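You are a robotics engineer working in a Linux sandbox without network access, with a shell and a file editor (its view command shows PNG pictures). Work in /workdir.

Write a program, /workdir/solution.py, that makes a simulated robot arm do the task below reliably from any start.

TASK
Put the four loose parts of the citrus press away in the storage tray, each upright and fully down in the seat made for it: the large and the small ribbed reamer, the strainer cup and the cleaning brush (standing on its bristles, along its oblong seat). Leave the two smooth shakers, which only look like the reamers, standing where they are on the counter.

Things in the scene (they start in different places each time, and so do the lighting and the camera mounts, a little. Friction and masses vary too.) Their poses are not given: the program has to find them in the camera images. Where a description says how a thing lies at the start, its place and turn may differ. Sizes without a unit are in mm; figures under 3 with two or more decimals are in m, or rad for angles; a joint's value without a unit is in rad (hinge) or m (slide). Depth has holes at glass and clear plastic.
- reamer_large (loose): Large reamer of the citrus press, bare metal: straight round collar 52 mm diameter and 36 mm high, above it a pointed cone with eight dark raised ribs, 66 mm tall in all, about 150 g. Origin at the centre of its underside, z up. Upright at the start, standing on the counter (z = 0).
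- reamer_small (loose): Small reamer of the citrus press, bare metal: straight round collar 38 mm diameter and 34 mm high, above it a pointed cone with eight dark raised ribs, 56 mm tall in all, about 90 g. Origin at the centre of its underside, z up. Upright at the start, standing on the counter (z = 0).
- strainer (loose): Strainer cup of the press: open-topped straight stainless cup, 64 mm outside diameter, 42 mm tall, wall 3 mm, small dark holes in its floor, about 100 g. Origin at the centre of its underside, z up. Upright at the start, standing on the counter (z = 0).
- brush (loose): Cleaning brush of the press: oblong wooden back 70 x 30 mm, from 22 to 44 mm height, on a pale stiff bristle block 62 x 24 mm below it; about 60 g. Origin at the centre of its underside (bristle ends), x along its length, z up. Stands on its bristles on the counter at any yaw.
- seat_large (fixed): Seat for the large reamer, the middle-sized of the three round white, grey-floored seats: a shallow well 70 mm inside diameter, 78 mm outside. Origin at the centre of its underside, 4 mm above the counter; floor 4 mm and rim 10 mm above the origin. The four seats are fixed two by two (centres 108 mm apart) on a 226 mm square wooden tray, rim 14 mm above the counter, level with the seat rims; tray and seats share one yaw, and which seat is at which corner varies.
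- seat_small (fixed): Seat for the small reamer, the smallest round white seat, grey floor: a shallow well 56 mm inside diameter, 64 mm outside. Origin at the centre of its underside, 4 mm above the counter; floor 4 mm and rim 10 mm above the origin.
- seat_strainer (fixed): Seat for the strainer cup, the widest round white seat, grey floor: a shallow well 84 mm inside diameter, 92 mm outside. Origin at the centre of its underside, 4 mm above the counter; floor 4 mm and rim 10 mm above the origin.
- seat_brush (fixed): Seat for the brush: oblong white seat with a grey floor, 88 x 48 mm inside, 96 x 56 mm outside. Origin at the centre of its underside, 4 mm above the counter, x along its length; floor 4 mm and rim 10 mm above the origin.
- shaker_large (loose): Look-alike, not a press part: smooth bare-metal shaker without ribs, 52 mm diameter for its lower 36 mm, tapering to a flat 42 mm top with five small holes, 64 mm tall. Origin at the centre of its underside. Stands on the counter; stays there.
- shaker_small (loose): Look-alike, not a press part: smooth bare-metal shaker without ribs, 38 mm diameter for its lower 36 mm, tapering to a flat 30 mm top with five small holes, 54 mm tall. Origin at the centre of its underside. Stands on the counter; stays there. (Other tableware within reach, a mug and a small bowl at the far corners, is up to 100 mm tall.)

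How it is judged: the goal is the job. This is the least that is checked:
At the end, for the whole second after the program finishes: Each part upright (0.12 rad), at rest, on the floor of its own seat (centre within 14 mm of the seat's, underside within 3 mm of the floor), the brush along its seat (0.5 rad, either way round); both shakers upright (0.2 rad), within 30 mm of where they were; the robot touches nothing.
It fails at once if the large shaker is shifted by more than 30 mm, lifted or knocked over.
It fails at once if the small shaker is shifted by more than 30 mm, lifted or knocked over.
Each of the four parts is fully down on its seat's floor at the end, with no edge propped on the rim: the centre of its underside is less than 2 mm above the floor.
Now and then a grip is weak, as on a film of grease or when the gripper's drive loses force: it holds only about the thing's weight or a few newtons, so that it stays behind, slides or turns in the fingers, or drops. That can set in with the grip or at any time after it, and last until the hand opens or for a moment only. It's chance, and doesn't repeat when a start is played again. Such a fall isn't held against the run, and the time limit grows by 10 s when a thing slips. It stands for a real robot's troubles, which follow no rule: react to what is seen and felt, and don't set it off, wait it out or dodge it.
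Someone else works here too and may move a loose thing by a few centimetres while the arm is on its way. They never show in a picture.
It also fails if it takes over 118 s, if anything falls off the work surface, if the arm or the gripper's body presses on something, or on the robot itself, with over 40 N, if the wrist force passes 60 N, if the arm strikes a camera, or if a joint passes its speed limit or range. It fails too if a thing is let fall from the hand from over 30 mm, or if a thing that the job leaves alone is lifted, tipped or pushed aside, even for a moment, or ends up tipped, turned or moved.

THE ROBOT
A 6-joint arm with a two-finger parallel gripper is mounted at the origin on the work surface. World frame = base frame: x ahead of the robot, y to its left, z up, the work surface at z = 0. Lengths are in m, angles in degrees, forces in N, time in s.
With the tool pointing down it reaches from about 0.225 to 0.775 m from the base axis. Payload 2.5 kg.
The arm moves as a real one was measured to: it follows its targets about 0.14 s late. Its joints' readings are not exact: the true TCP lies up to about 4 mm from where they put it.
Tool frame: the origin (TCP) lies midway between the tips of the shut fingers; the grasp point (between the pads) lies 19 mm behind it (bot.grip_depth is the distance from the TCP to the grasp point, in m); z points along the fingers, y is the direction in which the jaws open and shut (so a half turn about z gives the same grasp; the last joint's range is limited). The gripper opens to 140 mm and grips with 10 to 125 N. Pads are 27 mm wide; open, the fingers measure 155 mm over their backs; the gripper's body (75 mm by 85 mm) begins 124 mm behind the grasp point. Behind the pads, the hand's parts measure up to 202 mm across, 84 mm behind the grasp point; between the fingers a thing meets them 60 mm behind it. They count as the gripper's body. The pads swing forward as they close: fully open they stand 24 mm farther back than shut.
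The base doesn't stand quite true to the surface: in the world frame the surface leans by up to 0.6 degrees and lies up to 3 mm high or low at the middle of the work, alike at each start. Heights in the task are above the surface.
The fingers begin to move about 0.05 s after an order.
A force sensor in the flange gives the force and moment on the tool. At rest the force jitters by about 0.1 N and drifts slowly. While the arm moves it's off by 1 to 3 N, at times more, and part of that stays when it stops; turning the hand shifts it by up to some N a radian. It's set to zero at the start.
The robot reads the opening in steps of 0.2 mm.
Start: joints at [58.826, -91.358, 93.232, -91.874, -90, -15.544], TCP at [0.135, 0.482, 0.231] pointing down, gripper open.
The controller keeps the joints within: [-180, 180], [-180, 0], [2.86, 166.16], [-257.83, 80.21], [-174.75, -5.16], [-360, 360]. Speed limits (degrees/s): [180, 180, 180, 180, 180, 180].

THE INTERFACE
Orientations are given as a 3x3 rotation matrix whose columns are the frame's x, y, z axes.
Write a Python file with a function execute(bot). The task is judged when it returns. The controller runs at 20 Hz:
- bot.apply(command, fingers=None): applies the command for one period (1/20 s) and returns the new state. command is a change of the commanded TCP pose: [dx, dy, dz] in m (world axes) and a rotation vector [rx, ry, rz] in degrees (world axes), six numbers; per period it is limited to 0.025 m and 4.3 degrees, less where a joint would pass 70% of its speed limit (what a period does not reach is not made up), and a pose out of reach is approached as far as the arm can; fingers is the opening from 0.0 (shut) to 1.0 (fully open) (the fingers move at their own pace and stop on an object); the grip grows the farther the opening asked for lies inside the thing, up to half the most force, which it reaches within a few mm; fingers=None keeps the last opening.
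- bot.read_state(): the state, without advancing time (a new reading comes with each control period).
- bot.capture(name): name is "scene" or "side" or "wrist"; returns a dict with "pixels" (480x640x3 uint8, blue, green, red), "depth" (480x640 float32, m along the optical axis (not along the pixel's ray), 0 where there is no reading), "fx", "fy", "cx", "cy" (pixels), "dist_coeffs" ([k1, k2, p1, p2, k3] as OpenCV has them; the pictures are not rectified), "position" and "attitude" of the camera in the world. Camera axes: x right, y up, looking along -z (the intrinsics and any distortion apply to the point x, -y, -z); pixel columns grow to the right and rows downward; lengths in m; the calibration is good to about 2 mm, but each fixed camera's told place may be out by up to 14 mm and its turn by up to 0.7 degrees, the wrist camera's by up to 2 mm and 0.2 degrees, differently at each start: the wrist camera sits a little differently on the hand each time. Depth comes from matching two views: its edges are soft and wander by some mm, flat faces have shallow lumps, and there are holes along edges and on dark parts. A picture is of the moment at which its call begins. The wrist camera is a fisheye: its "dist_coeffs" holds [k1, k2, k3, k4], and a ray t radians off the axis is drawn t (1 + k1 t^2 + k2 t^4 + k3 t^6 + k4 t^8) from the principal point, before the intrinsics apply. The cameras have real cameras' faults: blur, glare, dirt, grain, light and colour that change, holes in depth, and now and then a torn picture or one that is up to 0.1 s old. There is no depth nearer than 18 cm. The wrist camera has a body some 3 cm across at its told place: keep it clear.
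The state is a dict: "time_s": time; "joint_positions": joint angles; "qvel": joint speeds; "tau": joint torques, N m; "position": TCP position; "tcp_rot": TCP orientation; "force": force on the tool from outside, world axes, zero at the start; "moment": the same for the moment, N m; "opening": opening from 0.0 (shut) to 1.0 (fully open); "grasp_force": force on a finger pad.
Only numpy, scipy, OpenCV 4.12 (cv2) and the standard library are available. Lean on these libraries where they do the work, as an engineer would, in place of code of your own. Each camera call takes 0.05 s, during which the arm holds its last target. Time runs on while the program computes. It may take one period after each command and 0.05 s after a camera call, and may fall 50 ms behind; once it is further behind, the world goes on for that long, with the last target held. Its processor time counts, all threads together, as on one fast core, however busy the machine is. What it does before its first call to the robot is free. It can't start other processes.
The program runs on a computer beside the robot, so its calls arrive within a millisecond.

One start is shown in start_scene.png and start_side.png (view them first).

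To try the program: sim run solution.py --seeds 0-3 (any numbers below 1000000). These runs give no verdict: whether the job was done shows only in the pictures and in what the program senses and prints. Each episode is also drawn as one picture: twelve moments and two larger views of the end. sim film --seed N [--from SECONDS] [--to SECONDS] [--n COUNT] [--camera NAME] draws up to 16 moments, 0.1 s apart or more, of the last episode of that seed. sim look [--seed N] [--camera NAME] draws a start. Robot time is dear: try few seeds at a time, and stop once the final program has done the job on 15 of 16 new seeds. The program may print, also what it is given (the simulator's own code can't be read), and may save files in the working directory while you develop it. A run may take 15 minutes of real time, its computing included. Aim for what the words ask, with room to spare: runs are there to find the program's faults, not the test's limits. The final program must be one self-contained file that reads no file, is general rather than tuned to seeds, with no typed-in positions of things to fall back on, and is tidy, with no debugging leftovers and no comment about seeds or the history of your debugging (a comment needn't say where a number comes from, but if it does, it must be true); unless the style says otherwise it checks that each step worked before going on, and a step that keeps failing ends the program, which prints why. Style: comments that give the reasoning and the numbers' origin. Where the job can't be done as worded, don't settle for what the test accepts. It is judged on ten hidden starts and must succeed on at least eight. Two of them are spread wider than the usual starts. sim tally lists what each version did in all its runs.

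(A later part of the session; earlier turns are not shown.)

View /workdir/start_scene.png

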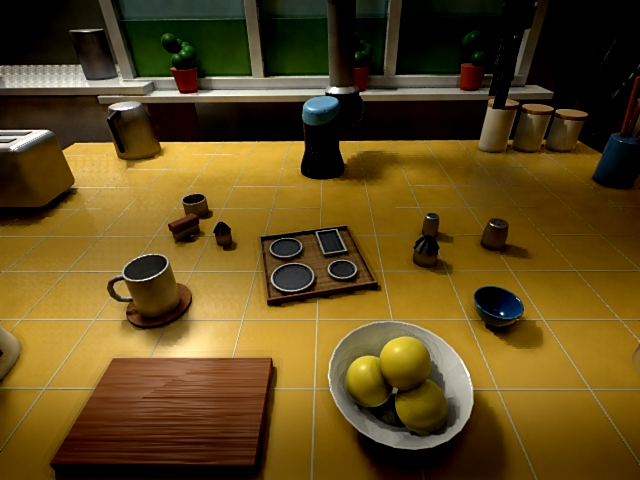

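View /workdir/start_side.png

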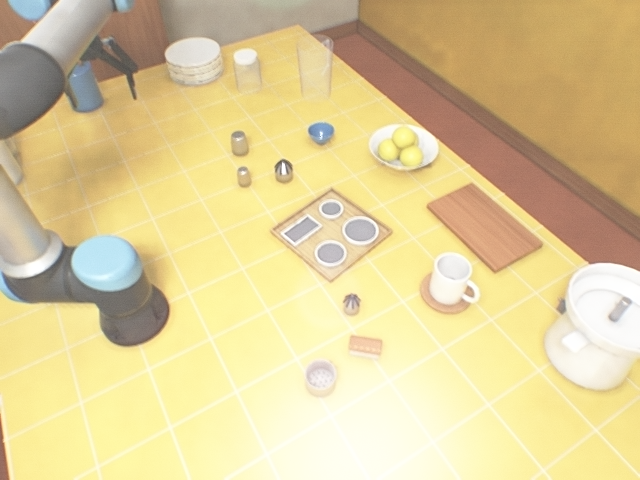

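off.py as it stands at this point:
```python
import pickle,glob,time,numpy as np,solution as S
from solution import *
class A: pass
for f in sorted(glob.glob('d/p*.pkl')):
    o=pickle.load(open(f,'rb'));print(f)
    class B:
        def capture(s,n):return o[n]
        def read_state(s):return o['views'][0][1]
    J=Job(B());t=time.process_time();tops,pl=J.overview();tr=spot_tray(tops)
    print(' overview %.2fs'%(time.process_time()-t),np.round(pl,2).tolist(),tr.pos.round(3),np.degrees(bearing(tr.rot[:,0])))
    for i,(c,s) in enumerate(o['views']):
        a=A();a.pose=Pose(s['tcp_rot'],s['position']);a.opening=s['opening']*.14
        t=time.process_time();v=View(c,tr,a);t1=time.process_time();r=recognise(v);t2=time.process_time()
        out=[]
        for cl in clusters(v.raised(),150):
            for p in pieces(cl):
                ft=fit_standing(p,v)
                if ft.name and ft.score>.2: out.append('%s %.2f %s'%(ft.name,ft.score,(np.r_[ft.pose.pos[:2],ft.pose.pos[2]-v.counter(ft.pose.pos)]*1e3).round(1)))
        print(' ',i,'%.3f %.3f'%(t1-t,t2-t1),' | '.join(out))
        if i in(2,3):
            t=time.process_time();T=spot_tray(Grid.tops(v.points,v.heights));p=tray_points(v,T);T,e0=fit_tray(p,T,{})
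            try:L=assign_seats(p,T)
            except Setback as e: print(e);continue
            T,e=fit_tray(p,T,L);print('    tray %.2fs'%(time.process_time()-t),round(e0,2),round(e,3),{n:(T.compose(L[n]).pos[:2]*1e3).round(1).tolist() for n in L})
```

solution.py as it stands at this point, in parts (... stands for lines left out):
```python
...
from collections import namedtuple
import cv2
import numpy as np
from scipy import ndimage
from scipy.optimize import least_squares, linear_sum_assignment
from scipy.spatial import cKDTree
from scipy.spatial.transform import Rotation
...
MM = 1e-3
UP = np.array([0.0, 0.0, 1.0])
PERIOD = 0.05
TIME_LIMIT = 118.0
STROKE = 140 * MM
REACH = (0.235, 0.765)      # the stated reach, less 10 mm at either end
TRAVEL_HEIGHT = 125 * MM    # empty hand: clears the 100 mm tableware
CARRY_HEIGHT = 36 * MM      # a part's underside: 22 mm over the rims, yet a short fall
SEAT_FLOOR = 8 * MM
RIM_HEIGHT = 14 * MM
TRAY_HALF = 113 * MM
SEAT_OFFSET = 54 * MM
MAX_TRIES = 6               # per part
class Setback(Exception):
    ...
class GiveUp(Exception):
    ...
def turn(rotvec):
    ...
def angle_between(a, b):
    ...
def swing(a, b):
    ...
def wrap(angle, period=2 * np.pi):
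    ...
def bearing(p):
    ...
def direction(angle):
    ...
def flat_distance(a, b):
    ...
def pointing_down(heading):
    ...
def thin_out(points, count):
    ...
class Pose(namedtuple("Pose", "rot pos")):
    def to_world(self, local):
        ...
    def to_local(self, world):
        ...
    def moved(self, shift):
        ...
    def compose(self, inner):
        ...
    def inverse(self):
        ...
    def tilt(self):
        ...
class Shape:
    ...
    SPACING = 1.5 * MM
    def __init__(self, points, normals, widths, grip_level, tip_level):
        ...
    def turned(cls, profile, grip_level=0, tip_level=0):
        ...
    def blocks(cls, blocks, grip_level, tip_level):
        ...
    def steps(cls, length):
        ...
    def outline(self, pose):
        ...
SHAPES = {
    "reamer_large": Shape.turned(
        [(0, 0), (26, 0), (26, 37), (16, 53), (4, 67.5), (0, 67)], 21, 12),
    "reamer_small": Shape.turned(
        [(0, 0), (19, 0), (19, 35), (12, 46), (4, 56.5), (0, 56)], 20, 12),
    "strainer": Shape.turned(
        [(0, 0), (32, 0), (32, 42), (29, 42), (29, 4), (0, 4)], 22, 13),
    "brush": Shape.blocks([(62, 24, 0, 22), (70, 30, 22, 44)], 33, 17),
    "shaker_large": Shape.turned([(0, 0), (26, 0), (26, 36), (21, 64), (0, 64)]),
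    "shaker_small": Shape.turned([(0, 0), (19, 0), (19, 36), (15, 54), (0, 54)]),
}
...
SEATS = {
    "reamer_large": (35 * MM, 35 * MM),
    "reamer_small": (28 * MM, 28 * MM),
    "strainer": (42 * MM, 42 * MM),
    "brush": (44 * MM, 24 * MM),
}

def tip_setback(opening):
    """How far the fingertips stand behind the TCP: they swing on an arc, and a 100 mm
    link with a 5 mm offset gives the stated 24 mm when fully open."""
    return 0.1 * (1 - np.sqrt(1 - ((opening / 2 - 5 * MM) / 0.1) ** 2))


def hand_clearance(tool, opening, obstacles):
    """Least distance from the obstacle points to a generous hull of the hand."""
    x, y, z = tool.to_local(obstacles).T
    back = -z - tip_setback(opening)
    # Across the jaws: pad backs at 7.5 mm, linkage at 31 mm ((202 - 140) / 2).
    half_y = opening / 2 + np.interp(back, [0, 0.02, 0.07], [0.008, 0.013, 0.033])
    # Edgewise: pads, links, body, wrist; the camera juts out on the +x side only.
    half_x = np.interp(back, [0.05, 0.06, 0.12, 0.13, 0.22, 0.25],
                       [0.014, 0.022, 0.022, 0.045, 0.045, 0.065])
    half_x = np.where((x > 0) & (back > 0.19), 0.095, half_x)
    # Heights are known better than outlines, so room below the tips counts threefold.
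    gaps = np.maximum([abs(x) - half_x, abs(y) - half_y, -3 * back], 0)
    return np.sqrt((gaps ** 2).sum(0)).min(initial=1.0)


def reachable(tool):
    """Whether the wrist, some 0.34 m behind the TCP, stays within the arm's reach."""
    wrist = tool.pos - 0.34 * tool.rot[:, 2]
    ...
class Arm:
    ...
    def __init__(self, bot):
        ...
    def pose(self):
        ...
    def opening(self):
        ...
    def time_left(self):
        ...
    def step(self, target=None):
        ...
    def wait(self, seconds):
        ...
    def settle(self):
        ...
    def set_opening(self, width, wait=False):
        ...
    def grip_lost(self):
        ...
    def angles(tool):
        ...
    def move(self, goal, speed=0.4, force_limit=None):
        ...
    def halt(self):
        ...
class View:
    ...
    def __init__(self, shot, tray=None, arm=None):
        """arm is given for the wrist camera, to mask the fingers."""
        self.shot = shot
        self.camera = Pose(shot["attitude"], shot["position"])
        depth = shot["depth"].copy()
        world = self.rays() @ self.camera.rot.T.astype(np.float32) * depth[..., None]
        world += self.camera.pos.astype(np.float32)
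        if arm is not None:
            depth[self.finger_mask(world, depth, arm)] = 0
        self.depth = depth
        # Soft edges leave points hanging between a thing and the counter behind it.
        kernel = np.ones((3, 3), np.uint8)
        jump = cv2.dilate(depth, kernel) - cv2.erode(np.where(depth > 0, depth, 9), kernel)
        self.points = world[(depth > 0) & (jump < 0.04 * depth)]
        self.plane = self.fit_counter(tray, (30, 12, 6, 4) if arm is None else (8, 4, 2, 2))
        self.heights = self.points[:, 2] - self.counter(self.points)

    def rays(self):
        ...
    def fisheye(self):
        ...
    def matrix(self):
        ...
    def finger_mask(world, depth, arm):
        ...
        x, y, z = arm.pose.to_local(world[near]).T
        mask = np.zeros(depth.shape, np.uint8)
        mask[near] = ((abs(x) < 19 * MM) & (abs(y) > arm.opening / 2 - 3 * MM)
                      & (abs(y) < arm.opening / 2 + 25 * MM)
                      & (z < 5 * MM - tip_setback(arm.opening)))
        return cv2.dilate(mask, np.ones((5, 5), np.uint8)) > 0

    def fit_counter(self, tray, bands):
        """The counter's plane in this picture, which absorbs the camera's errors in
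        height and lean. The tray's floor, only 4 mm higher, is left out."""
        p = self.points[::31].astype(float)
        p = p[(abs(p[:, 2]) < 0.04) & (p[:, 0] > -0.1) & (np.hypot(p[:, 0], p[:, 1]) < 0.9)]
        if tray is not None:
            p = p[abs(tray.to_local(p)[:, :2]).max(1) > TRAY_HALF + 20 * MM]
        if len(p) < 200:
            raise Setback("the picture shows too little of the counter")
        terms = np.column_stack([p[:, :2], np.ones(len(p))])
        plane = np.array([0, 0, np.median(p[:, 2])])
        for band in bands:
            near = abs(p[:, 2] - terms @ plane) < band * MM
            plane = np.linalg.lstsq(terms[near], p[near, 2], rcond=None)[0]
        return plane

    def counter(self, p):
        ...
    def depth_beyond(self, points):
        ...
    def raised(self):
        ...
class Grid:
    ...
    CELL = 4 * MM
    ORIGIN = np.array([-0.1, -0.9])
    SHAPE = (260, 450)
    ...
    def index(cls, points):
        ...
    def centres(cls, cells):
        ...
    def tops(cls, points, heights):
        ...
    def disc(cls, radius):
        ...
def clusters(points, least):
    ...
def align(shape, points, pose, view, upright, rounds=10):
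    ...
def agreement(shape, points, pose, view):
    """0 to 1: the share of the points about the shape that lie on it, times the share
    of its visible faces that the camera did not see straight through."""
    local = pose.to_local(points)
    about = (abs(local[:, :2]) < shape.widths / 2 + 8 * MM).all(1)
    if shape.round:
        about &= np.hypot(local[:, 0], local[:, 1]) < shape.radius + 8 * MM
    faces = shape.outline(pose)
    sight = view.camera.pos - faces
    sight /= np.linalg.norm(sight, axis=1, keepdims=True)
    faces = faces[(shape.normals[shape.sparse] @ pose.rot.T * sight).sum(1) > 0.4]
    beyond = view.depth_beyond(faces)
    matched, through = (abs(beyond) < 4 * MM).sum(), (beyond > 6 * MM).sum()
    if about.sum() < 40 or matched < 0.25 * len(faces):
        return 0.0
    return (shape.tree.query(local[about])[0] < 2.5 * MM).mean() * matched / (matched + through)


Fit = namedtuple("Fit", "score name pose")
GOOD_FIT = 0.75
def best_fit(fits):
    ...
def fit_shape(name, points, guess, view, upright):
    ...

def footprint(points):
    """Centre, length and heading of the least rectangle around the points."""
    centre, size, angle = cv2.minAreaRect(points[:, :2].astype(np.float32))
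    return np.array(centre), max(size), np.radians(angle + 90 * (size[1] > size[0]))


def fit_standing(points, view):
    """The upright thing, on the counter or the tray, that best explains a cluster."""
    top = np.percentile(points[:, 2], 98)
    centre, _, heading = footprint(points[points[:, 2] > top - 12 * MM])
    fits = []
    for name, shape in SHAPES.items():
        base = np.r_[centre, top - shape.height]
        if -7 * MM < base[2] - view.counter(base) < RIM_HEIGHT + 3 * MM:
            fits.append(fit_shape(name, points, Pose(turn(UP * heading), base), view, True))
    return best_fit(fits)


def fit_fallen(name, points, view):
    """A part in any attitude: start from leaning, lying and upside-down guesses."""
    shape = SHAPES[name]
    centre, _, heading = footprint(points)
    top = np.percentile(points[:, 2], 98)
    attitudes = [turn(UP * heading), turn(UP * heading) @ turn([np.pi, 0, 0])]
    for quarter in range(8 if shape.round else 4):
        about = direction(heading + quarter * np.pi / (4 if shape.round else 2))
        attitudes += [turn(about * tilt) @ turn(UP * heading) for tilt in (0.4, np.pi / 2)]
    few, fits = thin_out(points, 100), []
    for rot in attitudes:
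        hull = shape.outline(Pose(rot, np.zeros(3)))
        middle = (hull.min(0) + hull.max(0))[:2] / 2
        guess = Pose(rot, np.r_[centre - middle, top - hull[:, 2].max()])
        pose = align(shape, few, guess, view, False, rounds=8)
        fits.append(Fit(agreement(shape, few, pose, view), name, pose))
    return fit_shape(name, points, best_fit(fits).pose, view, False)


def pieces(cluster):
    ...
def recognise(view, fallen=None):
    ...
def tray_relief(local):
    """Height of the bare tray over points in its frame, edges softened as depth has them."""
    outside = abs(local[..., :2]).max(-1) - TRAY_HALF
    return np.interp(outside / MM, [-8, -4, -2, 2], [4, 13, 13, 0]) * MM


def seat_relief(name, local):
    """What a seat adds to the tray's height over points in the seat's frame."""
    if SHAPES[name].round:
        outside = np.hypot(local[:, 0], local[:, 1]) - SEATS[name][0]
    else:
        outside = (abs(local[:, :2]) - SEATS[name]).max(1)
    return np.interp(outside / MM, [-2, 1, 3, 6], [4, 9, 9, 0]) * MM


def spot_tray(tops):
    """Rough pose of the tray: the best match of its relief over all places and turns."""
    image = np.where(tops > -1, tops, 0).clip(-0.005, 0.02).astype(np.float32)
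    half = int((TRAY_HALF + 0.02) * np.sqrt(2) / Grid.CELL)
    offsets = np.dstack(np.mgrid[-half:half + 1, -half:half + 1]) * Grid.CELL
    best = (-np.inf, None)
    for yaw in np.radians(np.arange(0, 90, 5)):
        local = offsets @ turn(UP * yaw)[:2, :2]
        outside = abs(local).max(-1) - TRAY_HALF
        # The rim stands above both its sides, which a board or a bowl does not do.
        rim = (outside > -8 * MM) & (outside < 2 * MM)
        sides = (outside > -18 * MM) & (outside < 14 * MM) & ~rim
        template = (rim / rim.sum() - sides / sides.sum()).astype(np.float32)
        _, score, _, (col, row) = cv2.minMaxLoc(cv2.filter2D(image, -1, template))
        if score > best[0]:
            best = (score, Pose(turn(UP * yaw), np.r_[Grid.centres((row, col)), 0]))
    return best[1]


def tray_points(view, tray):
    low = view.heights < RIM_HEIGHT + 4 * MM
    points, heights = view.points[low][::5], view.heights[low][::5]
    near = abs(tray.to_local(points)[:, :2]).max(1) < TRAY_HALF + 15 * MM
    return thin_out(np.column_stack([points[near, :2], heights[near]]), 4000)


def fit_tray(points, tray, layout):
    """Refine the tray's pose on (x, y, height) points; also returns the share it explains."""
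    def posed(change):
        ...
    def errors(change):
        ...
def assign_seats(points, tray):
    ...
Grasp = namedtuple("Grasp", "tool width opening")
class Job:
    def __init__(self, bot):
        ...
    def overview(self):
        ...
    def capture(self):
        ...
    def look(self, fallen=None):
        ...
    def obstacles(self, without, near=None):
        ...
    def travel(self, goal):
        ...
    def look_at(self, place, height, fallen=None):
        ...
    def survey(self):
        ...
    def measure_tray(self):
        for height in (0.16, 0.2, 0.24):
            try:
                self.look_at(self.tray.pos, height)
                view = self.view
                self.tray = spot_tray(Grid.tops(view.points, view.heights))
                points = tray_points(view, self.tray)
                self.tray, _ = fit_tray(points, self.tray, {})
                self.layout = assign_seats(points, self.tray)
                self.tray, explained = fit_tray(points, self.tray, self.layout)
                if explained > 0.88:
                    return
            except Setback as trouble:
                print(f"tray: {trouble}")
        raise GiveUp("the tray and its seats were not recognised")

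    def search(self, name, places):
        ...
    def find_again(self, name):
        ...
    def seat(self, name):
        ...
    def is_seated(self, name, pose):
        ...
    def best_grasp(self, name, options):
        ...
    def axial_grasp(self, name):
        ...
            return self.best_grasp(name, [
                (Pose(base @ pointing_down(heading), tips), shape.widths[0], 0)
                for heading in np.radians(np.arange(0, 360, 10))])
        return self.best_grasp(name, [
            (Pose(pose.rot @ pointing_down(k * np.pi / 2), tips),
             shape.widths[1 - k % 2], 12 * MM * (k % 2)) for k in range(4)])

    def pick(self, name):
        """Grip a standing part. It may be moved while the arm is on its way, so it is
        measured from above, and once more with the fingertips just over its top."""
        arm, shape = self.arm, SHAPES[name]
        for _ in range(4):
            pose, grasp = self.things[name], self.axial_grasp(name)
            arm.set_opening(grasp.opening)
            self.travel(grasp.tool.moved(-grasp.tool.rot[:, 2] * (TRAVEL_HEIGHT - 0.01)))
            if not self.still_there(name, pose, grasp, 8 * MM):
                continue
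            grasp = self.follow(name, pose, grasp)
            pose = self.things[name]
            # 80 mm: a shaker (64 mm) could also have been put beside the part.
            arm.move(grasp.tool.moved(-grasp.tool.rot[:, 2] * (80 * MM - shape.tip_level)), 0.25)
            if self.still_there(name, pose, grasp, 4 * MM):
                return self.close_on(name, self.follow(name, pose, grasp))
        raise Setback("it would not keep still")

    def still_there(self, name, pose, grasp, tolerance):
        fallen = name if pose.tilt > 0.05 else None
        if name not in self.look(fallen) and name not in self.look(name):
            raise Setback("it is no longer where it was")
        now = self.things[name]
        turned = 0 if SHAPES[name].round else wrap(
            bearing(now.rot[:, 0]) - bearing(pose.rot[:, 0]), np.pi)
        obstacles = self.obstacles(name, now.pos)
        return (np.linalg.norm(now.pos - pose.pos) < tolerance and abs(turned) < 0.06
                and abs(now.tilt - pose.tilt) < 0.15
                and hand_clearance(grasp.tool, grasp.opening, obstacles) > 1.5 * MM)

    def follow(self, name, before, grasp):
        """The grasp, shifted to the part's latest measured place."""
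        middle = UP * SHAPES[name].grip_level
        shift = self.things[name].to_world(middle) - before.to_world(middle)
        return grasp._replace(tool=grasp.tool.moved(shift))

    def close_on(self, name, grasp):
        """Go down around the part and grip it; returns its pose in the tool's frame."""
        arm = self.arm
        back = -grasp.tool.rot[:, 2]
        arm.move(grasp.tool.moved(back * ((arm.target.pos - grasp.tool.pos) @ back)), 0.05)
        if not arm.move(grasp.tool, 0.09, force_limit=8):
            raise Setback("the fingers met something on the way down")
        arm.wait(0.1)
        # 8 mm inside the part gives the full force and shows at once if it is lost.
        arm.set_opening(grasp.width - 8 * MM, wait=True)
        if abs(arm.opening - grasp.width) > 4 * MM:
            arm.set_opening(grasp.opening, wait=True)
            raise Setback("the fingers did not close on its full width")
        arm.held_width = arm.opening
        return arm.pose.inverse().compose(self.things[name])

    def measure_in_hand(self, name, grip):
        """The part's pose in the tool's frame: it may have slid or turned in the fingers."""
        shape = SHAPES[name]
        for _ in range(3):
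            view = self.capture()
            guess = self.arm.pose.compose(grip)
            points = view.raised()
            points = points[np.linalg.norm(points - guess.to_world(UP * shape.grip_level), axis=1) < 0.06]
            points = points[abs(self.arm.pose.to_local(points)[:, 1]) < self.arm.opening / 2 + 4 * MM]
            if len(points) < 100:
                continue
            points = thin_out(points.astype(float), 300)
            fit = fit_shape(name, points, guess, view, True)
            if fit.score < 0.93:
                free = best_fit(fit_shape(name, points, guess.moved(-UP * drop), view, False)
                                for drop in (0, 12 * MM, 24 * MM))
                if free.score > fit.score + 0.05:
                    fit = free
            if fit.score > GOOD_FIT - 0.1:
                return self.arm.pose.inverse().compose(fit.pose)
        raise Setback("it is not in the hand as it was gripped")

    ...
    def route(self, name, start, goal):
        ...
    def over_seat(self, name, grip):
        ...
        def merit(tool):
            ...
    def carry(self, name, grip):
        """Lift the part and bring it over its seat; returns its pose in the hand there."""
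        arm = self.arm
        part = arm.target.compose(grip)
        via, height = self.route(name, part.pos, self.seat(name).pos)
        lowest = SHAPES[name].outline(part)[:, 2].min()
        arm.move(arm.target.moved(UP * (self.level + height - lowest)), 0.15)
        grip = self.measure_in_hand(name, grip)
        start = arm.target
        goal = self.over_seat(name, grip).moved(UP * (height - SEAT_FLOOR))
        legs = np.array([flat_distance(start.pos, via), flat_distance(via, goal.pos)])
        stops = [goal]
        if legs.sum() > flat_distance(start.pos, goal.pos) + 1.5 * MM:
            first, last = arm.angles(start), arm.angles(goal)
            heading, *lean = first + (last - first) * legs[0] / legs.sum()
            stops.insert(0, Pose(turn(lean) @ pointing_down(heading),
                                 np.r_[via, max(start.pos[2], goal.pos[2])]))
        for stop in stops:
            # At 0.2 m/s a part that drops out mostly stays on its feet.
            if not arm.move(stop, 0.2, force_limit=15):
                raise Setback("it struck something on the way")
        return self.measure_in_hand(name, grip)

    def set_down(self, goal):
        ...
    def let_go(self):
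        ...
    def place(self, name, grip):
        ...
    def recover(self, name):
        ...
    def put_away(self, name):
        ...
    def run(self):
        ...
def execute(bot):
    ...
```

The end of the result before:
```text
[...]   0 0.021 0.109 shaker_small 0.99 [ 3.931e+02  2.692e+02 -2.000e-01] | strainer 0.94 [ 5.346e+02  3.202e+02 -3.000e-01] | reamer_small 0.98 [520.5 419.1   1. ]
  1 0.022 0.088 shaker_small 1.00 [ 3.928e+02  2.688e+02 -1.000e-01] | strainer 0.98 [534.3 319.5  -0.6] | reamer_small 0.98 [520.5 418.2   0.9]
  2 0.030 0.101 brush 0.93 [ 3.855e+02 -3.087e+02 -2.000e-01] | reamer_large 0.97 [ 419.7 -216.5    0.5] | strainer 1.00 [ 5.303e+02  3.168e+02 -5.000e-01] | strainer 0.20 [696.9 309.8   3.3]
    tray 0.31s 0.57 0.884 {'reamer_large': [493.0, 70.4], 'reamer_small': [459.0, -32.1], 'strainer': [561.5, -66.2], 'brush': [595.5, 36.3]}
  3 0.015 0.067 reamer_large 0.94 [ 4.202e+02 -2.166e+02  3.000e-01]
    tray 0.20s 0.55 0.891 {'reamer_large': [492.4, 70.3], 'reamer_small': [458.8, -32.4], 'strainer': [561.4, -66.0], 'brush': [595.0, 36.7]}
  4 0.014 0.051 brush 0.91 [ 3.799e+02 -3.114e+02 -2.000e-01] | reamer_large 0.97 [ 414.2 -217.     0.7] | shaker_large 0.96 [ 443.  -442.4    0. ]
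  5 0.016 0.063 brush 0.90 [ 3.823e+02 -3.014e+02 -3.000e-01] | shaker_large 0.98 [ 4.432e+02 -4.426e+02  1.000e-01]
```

```bash
cd /workdir; cat > off2.py <<'E'
import pickle,glob,time,numpy as np
from solution import *
class A: pass
ims=[];acc={'tray':[],'round':[],'brush':[]}
for f in sorted(glob.glob('d/p*.pkl')):
    o=pickle.load(open(f,'rb'))
    row=[]
    for n in('side','scene'):
        v=View(o[n]);t=Grid.tops(v.points,v.heights)[50:230,110:340];im=cv2.applyColorMap(np.clip((t+.005)/.03*255,0,255).astype('u1'),cv2.COLORMAP_TURBO);im[t==-1]=0;row.append(im)
    ims.append(np.vstack(row))
    c,s=o['views'][2];a=A();a.pose=Pose(s['tcp_rot'],s['position']);a.opening=s['opening']*.14
    v=View(c,None,a);T=spot_tray(Grid.tops(v.points,v.heights));v=View(c,T,a);p=tray_points(v,T);T,_=fit_tray(p,T,{});L=assign_seats(p,T);T,e=fit_tray(p,T,L)
    l=T.to_local(v.points);h=v.heights
    m=(abs(l[:,:2]).min(1)<.008);acc['tray'].append(np.c_[abs(l[m,:2]).max(1)-.113,h[m]])
    for n in L:
        q=L[n].to_local(l);m=abs(l[:,:2]).max(1)<.1
        d=np.hypot(q[:,0],q[:,1])-SEATS[n][0] if n!='brush' else (abs(q[:,:2])-SEATS[n]).max(1)
        acc['brush' if n=='brush' else 'round'].append(np.c_[d[m],h[m]])
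for k,a in acc.items():
    a=np.vstack(a)*1e3;print(k,[(d,round(float(np.median(a[abs(a[:,0]-d)<.5,1])),1)) for d in range(-12,10)])
cv2.imwrite('a.png',cv2.resize(np.hstack(ims),None,fx=1.4,fy=1.4))
E
python3 off2.py
```

View /workdir/a.png

```text
tray [(-12, 4.0), (-11, 4.0), (-10, 4.0), (-9, 4.1), (-8, 4.0), (-7, 4.1), (-6, 4.3), (-5, 5.8), (-4, 10.0), (-3, 12.8), (-2, 13.2), (-1, 12.6), (0, 10.7), (1, 8.0), (2, 5.1), (3, 2.4), (4, 1.1), (5, 0.6), (6, 0.4), (7, 0.3), (8, 0.0), (9, 0.1)]
round [(-12, 8.3), (-11, 8.3), (-10, 8.4), (-9, 8.4), (-8, 8.3), (-7, 8.4), (-6, 8.3), (-5, 8.3), (-4, 8.4), (-3, 8.4), (-2, 8.6), (-1, 9.4), (0, 11.6), (1, 13.2), (2, 13.4), (3, 12.2), (4, 9.3), (5, 5.8), (6, 4.6), (7, 4.3), (8, 4.1), (9, 4.0)]
brush [(-12, 8.3), (-11, 8.3), (-10, 8.3), (-9, 8.4), (-8, 8.4), (-7, 8.3), (-6, 8.2), (-5, 8.3), (-4, 8.3), (-3, 8.4), (-2, 8.5), (-1, 9.3), (0, 11.4), (1, 13.2), (2, 13.6), (3, 13.0), (4, 10.3), (5, 6.3), (6, 4.6), (7, 4.3), (8, 4.1), (9, 4.1)]
```

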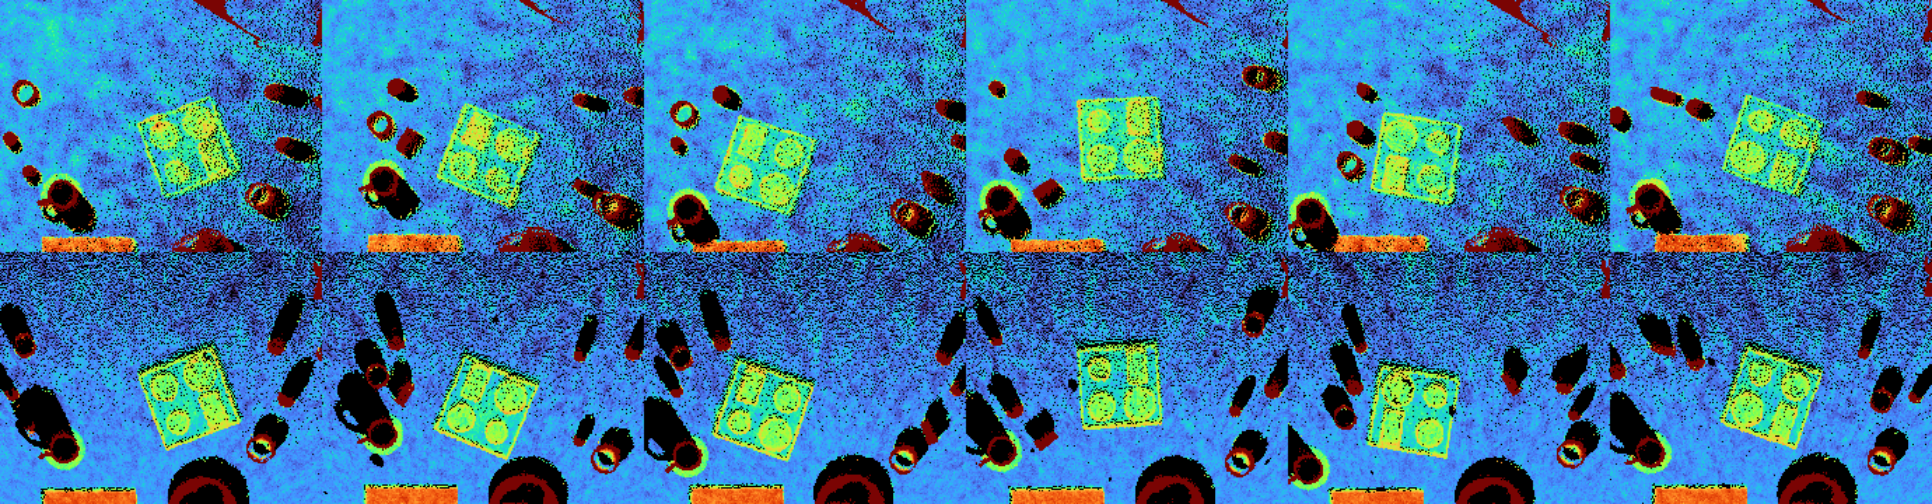

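```bash
cd /workdir; cat > ed.py <<'E'
def sub(a,b):
    s=open('solution.py').read();assert s.count(a)==1,(s.count(a),a);open('solution.py','w').write(s.replace(a,b))
def between(a,b,new):
    s=open('solution.py').read();assert s.count(a)==1,(s.count(a),a);i=s.index(a);j=s.index(b,i+1);open('solution.py','w').write(s[:i]+new+s[j:])
E
cat > e1.py <<'E'
from ed import *
sub('''    """Height of the bare tray over points in its frame, edges softened as depth has them."""''',
'''    """Height of the bare tray over points in its frame. This relief and the seats' have
    their edges softened as they were measured in wrist pictures."""''')
sub("[-8, -4, -2, 2], [4, 13, 13, 0]","[-6, -3, -1, 3.5], [4, 13, 13, 0]")
sub("[-2, 1, 3, 6], [4, 9, 9, 0]","[-2, 1, 3, 5.5], [4.3, 9.2, 9.2, 0]")
between("def spot_tray","def tray_points",'''def spot_tray(tops):
    """Rough pose of the tray: the square within reach that is best filled with cells of
    the tray's height and has the fewest of them around it."""
    image = np.clip(tops / (10 * MM), 0, 1) * (tops < RIM_HEIGHT + 6 * MM)
    image[tops == -1] = 0.3  # unseen cells speak neither for nor against
    out_of_reach = np.linalg.norm(Grid.centres(np.dstack(np.indices(Grid.SHAPE))), axis=2) > REACH[1]
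    half = int((TRAY_HALF + 0.02) * np.sqrt(2) / Grid.CELL)
    offsets = np.dstack(np.mgrid[-half:half + 1, -half:half + 1]) * Grid.CELL
    best = (-np.inf, None)
    for yaw in np.radians(np.arange(0, 90, 5)):
        outside = abs(offsets @ turn(UP * yaw)[:2, :2]).max(-1) - TRAY_HALF
        inside = (outside < 2 * MM) * (1 + 4 * (outside > -6 * MM))  # the rim counts fivefold
        around = (outside > 2 * MM) & (outside < 18 * MM)
        scores = cv2.filter2D(image, -1, inside / inside.sum() - around / around.sum(),
                              borderType=cv2.BORDER_CONSTANT)
        scores[out_of_reach] = 0
        _, score, _, (col, row) = cv2.minMaxLoc(scores)
        if score > best[0]:
            best = (score, Pose(turn(UP * yaw), np.r_[Grid.centres((row, col)), 0]))
    return best[1]


''')
between("def fit_standing","def fit_fallen",'''def fit_standing(points, view):
    """The upright thing that best explains a cluster. Its underside has to be on the
    counter or the tray: a half-hidden cone also resembles a shaker sunk by some mm."""
    top = np.percentile(points[:, 2], 98)
    centre, _, heading = footprint(points[points[:, 2] > top - 12 * MM])
    fits = []
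    for name, shape in SHAPES.items():
        base = np.r_[centre, top - shape.height]
        highest = 3 * MM + (RIM_HEIGHT if name in SEATS and view.over_tray(base, 0.03) else 0)
        if -10 * MM < base[2] - view.counter(base) < highest + 2 * MM:
            fit = fit_shape(name, points, Pose(turn(UP * heading), base), view, True)
            if -3 * MM < fit.pose.pos[2] - view.counter(base) < highest:
                fits.append(fit)
    return best_fit(fits)


''')
sub("        self.shot = shot\n","        self.shot, self.tray = shot, tray\n")
sub("self.fit_counter(tray, (30","self.fit_counter((30")
sub("    def fit_counter(self, tray, bands):",'''    def over_tray(self, p, margin):
        if self.tray is None:
            return np.zeros(p.shape[:-1], bool)
        return abs(self.tray.to_local(p)[..., :2]).max(-1) < TRAY_HALF + margin

    def fit_counter(self, bands):''')
sub('''        if tray is not None:
            p = p[abs(tray.to_local(p)[:, :2]).max(1) > TRAY_HALF + 20 * MM]
''','''        p = p[~self.over_tray(p, 20 * MM)]
''')
sub("matched < 0.25 * len(faces)","matched < 0.3 * len(faces)")
sub("explained > 0.88","explained > 0.85")
between("    def pick(self","    def close_on",'''    def pick(self, name):
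        """Grip a standing part. It may be moved while the arm is on its way, so it is
        measured on arrival, and checked once more with the fingertips just over it."""
        arm, shape = self.arm, SHAPES[name]
        for _ in range(4):
            before, grasp = self.things[name], self.axial_grasp(name)
            # Wide open and 35 mm short of the part, the fingers hide none of it.
            arm.set_opening(STROKE)
            tool = grasp.tool
            vantage = tool.moved(-tool.rot @ [35 * MM, 0, TRAVEL_HEIGHT - 10 * MM])
            self.travel(vantage if reachable(vantage) else vantage.moved(tool.rot[:, 0] * 35 * MM))
            if name not in self.look(name if before.tilt > 0 else None) and name not in self.look(name):
                raise Setback("it is no longer where it was")
            if flat_distance(self.things[name].pos, before.pos) > 20 * MM:
                continue
            grasp = self.axial_grasp(name)
            arm.set_opening(grasp.opening)
            self.travel(grasp.tool.moved(-grasp.tool.rot[:, 2] * (TRAVEL_HEIGHT - 10 * MM)))
            # 80 mm: a shaker (64 mm) could also have been put beside the part.
            arm.move(grasp.tool.moved(-grasp.tool.rot[:, 2] * (80 * MM - shape.tip_level)), 0.2)
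            if self.still_there(name, grasp):
                return self.close_on(name, grasp)
        raise Setback("it would not keep still")

    def still_there(self, name, grasp):
        """Whether the part is where it was measured and the fingers' way down is free.
        The fingers hide some of it now, so the pose is only tested, not found anew."""
        pose, shape = self.things[name], SHAPES[name]
        for _ in range(2):
            view = self.capture()
            points = view.raised()
            points = points[flat_distance(points, pose.pos) < 0.12].astype(float)
            own = shape.tree.query(pose.to_local(points), distance_upper_bound=12 * MM)[0] < 1
            score = agreement(shape, thin_out(points[own], 300), pose, view)
            # A few stray points are soft edges; a thing in the way gives hundreds.
            intruding = hand_gaps(grasp.tool, grasp.opening, points[~own]) == 0
            if score > 0.65 and intruding.sum() < 40:
                return True
        return False

''')
sub('''def hand_clearance(tool, opening, obstacles):
    """Least distance from the obstacle points to a generous hull of the hand."""''','''def hand_gaps(tool, opening, obstacles):
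    """Distance from each obstacle point to a generous hull of the hand."""''')
sub('''    return np.sqrt((gaps ** 2).sum(0)).min(initial=1.0)
''','''    return np.sqrt((gaps ** 2).sum(0))


def hand_clearance(tool, opening, obstacles):
    return hand_gaps(tool, opening, obstacles).min(initial=1.0)
''')
sub("before.tilt > 0 else","before.tilt > 0.05 else")
E
python3 e1.py; OMP_NUM_THREADS=1 python3 off.py | grep -E "overview|tray"
cat > hook.py <<'E'

# ---- development harness
import pickle as _pk, time as _tm, os as _os
_LOG={'st':[],'shots':[]}
def _wrapm(cls,n,fmt):
    f=getattr(cls,n)
    def g(self,*a,**k):
        r=f(self,*a,**k);arm=getattr(self,'arm',self)
        print('  [%.1f] %s %s'%(arm.state['time_s'],n,fmt(self,a,r)));return r
    setattr(cls,n,g)
def _mm(v):return (np.asarray(v)*1e3).round(1).tolist()
_ag=agreement;_last=[0]
def agreement(*a):
    _last[0]=_ag(*a);return _last[0]
_wrapm(Job,'survey',lambda s,a,r:{n:_mm(p.pos) for n,p in s.things.items()} if len(s.things)<6 else 'all 6')
_wrapm(Job,'still_there',lambda s,a,r:'%s %.2f open %.0f room %.1f tilt %.2f'%(r,_last[0],a[1].opening*1e3,1e3*hand_clearance(a[1].tool,a[1].opening,s.obstacles(a[0],a[1].tool.pos)),s.things[a[0]].tilt))
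_wrapm(Job,'close_on',lambda s,a,r:'%s w %.1f F %.0f grip %s'%(a[0],s.arm.opening*1e3,s.arm.state['grasp_force'],_mm(r.pos)))
_wrapm(Job,'measure_in_hand',lambda s,a,r:'%s tilt %.2f sc %.2f F %.0f'%(_mm(r.pos),angle_between(r.rot[:,2],-UP),_last[0],s.arm.state['grasp_force']))
_wrapm(Job,'route',lambda s,a,r:'h %.0f'%(r[1]*1e3))
_wrapm(Job,'set_down',lambda s,a,r:'early %.1f'%(r*1e3))
_wrapm(Job,'place',lambda s,a,r:'off %s yaw %.2f'%(_mm(s.seat(a[0]).to_local(s.things[a[0]].pos)),wrap(bearing(s.things[a[0]].rot[:,0])-bearing(s.seat(a[0]).rot[:,0]),np.pi)*(a[0]=='brush')))
#EXTRA
class _Bot:
    def __init__(s,b):s.b=b;s.grip_depth=b.grip_depth;s.s=b.read_state()
    def read_state(s):return s.b.read_state()
    def apply(s,c,f=None):
        s.s=s.b.apply(c,_tamper(s.s,f));_LOG['st'].append(dict(s.s,cmd=f));return s.s
    def capture(s,n):
        c=s.b.capture(n);_LOG['shots'].append((n,c,s.s));return c
if '_tamper' not in globals():
    def _tamper(s,f):return f
_ex=execute
def execute(bot):
    tag='%d_%d'%(_tm.time(),np.random.default_rng().integers(1000));print('log',tag)
    try:_ex(_Bot(bot))
    finally:
        _LOG['shots'].append(('side',bot.capture('side'),None))
        _pk.dump(_LOG,open('logs/%s.pkl'%tag,'wb'))
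E
mkdir -p logs; cat solution.py hook.py > dev.py; sim run dev.py --seeds 0-1
```

```text
 overview 0.37s [[0.36, -0.39], [0.36, 0.32], [0.4, 0.47], [0.5, -0.43], [0.51, 0.35], [0.59, -0.37], [0.66, 0.29]] [0.522 0.078 0.   ] 19.999999999999996
    tray 0.29s 0.61 0.925 {'reamer_large': [487.1, 13.2], 'reamer_small': [587.7, 52.5], 'strainer': [447.8, 113.8], 'brush': [548.4, 153.1]}
    tray 0.28s 0.62 0.935 {'reamer_large': [487.2, 13.3], 'reamer_small': [587.8, 52.8], 'strainer': [447.8, 113.9], 'brush': [548.3, 153.3]}
 overview 0.38s [[0.35, -0.25], [0.37, 0.42], [0.38, 0.28], [0.46, -0.29], [0.5, -0.22], [0.63, 0.28], [0.69, 0.36]] [0.546 0.014 0.   ] 65.0
    tray 0.28s 0.61 0.945 {'reamer_large': [582.9, -59.6], 'reamer_small': [622.1, 41.1], 'strainer': [521.4, 80.3], 'brush': [482.3, -20.4]}
    tray 0.28s 0.59 0.943 {'reamer_large': [582.7, -59.7], 'reamer_small': [622.0, 40.9], 'strainer': [521.4, 80.2], 'brush': [482.1, -20.5]}
 overview 0.36s [[0.37, -0.24], [0.41, 0.4], [0.42, -0.35], [0.51, 0.44], [0.51, -0.37], [0.63, 0.36], [0.71, 0.29]] [ 0.57  -0.114  0.   ] 70.0
    tray 0.31s 0.59 0.919 {'reamer_large': [527.7, -59.6], 'reamer_small': [597.2, -195.6], 'strainer': [630.5, -92.9], 'brush': [494.5, -162.4]}
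    tray 0.31s 0.58 0.914 {'reamer_large': [527.5, -59.2], 'reamer_small': [596.8, -195.3], 'strainer': [630.2, -92.6], 'brush': [494.1, -161.9]}
 overview 0.32s [[0.32, 0.37], [0.35, -0.37], [0.5, 0.42], [0.55, -0.33], [0.56, 0.31], [0.64, -0.23], [0.71, 0.32]] [ 0.498 -0.022  0.   ] 5.0
    tray 0.31s 0.6 0.939 {'reamer_large': [547.9, -73.0], 'reamer_small': [440.2, -81.6], 'strainer': [539.3, 34.6], 'brush': [431.7, 26.1]}
    tray 0.31s 0.59 0.938 {'reamer_large': [547.9, -73.1], 'reamer_small': [440.2, -81.7], 'strainer': [539.2, 34.6], 'brush': [431.6, 26.0]}
 overview 0.39s [[0.36, -0.25], [0.46, 0.19], [0.47, -0.27], [0.47, 0.33], [0.57, -0.29], [0.55, 0.36], [0.67, 0.36]] [ 0.55  -0.094  0.   ] 80.0
    tray 0.19s 0.62 0.933 {'reamer_large': [622.6, -51.5], 'reamer_small': [516.0, -34.3], 'strainer': [498.8, -141.0], 'brush': [605.5, -158.1]}
    tray 0.32s 0.59 0.926 {'reamer_large': [622.5, -51.2], 'reamer_small': [515.9, -34.0], 'strainer': [498.7, -140.7], 'brush': [605.3, -157.8]}
 overview 0.36s [[0.37, -0.31], [0.38, 0.26], [0.41, -0.22], [0.43, -0.44], [0.52, 0.3], [0.51, 0.41], [0.7, 0.32]] [0.518 0.002 0.   ] 70.0
    tray 0.19s 0.62 0.944 {'reamer_large': [492.8, 70.2], 'reamer_small': [458.9, -32.3], 'strainer': [561.5, -66.2], 'brush': [595.4, 36.3]}
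    tray 0.19s 0.58 0.932 {'reamer_large': [492.6, 70.3], 'reamer_small': [458.7, -32.2], 'strainer': [561.3, -66.1], 'brush': [595.2, 36.4]}
seed 0: stopped at 55.23 s: the program stopped with an error, or used up its computing time (55.23 s, 0.68 s of it while the program computed)
  peaks (forces smoothed over 0.04 s; joint_speed as a share of its limit): {'wrist_N': 37.05, 'joint_speed': 0.42}
  printed:
    Traceback (most recent call last):
      File "/workdir/dev.py", line 1159, in execute
        _pk.dump(_LOG,open('logs/%s.pkl'%tag,'wb'))
        ~~~~~~~~^^^^^^^^^^^^^^^^^^^^^^^^^^^^^^^^^^^
    OSError: [Errno 27] File too large
    log 1799221769_640
      [5.7] survey all 6
      [8.2] still_there True 0.98 open 90 room 21.2 tilt 0.00
      [9.6] close_on strainer w 61.1 F 64 grip [-0.5, 0.2, 9.9]
      [9.6] route h 59
    10.7 s: strainer: it is not in the hand as it was gripped
      [15.7] still_there True 0.99 open 90 room 20.5 tilt 0.00
      [17.1] close_on strainer w 61.1 F 64 grip [-0.4, -0.5, 10.0]
      [17.1] route h 58
      [18.0] measure_in_hand [0.1, 1.5, 10.9] tilt 0.00 sc 0.99 F 63
      [20.8] measure_in_hand [0.1, 1.1, 10.9] tilt 0.00 sc 1.00 F 63
      [22.6] set_down early -1.4
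      [23.9] place off [0.6, -0.4, -0.3] yaw 0.00
    23.9 s: strainer is seated
      [26.4] still_there True 0.99 open 64 room 20.7 tilt 0.00
      [27.9] close_on reamer_small w 34.0 F 64 grip [-0.3, -0.0, 11.5]
      [27.9] route h 36
      [28.6] measure_in_hand [-0.6, 1.3, 11.6] tilt 0.00 sc 1.00 F 63
      [30.3] measure_in_hand [-0.5, 1.1, 11.5] tilt 0.00 sc 0.99 F 63
      [31.8] set_down early 0.4
      [33.0] place off [0.1, -0.7, 0.8] yaw 0.00
    33.0 s: reamer_small is seated
      [35.7] still_there True 0.93 open 56 room 68.4 tilt 0.00
      [37.1] close_on brush w 27.5 F 63 grip [-0.3, -0.0, 16.9]
      [37.1] route h 36
      [37.8] measure_in_hand [1.7, 1.3, 17.3] tilt 0.00 sc 0.00 F 62
      [39.6] measure_in_hand [1.4, 0.2, 17.2] tilt 0.03 sc 1.00 F 62
      [41.2] set_down early -0.4
      [42.4] place off [-0.3, 0.4, -0.3] yaw -0.06
    42.4 s: brush is seated
      [45.6] still_there True 0.93 open 78 room 78.9 tilt 0.00
      [47.1] close_on reamer_large w 48.1 F 65 grip [-0.4, 0.3, 10.3]
      [47.1] route h 82
      [48.2] measure_in_hand [-0.5, 1.2, 10.7] tilt 0.00 sc 0.92 F 64
      [51.9] measure_in_hand [-0.5, 0.8, 10.3] tilt 0.00 sc 0.94 F 64
      [53.9] set_down early 0.0
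      [55.0] place off [-0.2, -1.3, 0.2] yaw 0.00
    55.0 s: reamer_large is seated
    All four parts are in their seats.
seed 1: ran (49.7 s, 0.6 s of it while the program computed)
  peaks (forces smoothed over 0.04 s; joint_speed as a share of its limit): {'wrist_N': 33.77, 'joint_speed': 0.3}
  printed:
    log 1799221769_476
      [5.5] survey all 6
      [7.9] still_there True 0.98 open 90 room 83.8 tilt 0.00
      [9.3] close_on strainer w 62.1 F 64 grip [-0.6, -0.1, 10.0]
      [9.3] route h 36
      [10.0] measure_in_hand [-0.3, -0.4, 10.7] tilt 0.00 sc 1.00 F 63
      [13.1] measure_in_hand [-0.2, -0.4, 10.7] tilt 0.00 sc 1.00 F 63
      [14.7] set_down early -1.3
      [15.9] place off [1.1, -0.2, -0.3] yaw 0.00
    15.9 s: strainer is seated
      [18.6] still_there True 0.94 open 78 room 89.0 tilt 0.00
      [20.0] close_on reamer_large w 48.2 F 65 grip [-0.3, 0.2, 10.3]
      [20.0] route h 36
      [20.7] measure_in_hand [-0.6, -0.7, 10.1] tilt 0.00 sc 0.95 F 64
      [23.4] measure_in_hand [-0.4, -1.0, 10.1] tilt 0.00 sc 0.95 F 64
      [24.9] set_down early 0.4
      [26.1] place off [-0.6, -0.1, 0.6] yaw -0.00
    26.1 s: reamer_large is seated
      [29.1] still_there True 0.99 open 64 room 29.0 tilt 0.00
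      [30.5] close_on reamer_small w 34.0 F 64 grip [-0.2, -0.3, 11.5]
      [30.5] route h 65
      [31.5] measure_in_hand [-0.5, -0.8, 10.9] tilt 0.00 sc 0.99 F 63
      [34.4] measure_in_hand [-0.5, -0.7, 11.1] tilt 0.00 sc 1.00 F 63
      [36.2] set_down early 0.5
      [37.4] place off [0.5, -0.1, 0.9] yaw 0.00
    37.4 s: reamer_small is seated
      [40.6] still_there True 0.99 open 56 room 84.6 tilt 0.00
      [41.9] close_on brush w 27.5 F 63 grip [-0.3, -0.0, 16.9]
      [41.9] route h 36
      [42.8] measure_in_hand [0.7, 0.3, 17.0] tilt 0.00 sc 1.00 F 63
      [45.4] measure_in_hand [0.7, 0.5, 17.0] tilt 0.00 sc 1.00 F 63
      [47.0] set_down early -0.4
      [48.2] place off [0.2, 1.2, -0.1] yaw 0.04
    48.2 s: brush is seated
    All four parts are in their seats.
seed 0 drawn, picture: /workdir/pics/film_10_0.png
seed 1 drawn, picture: /workdir/pics/film_10_1.png
2 run
```

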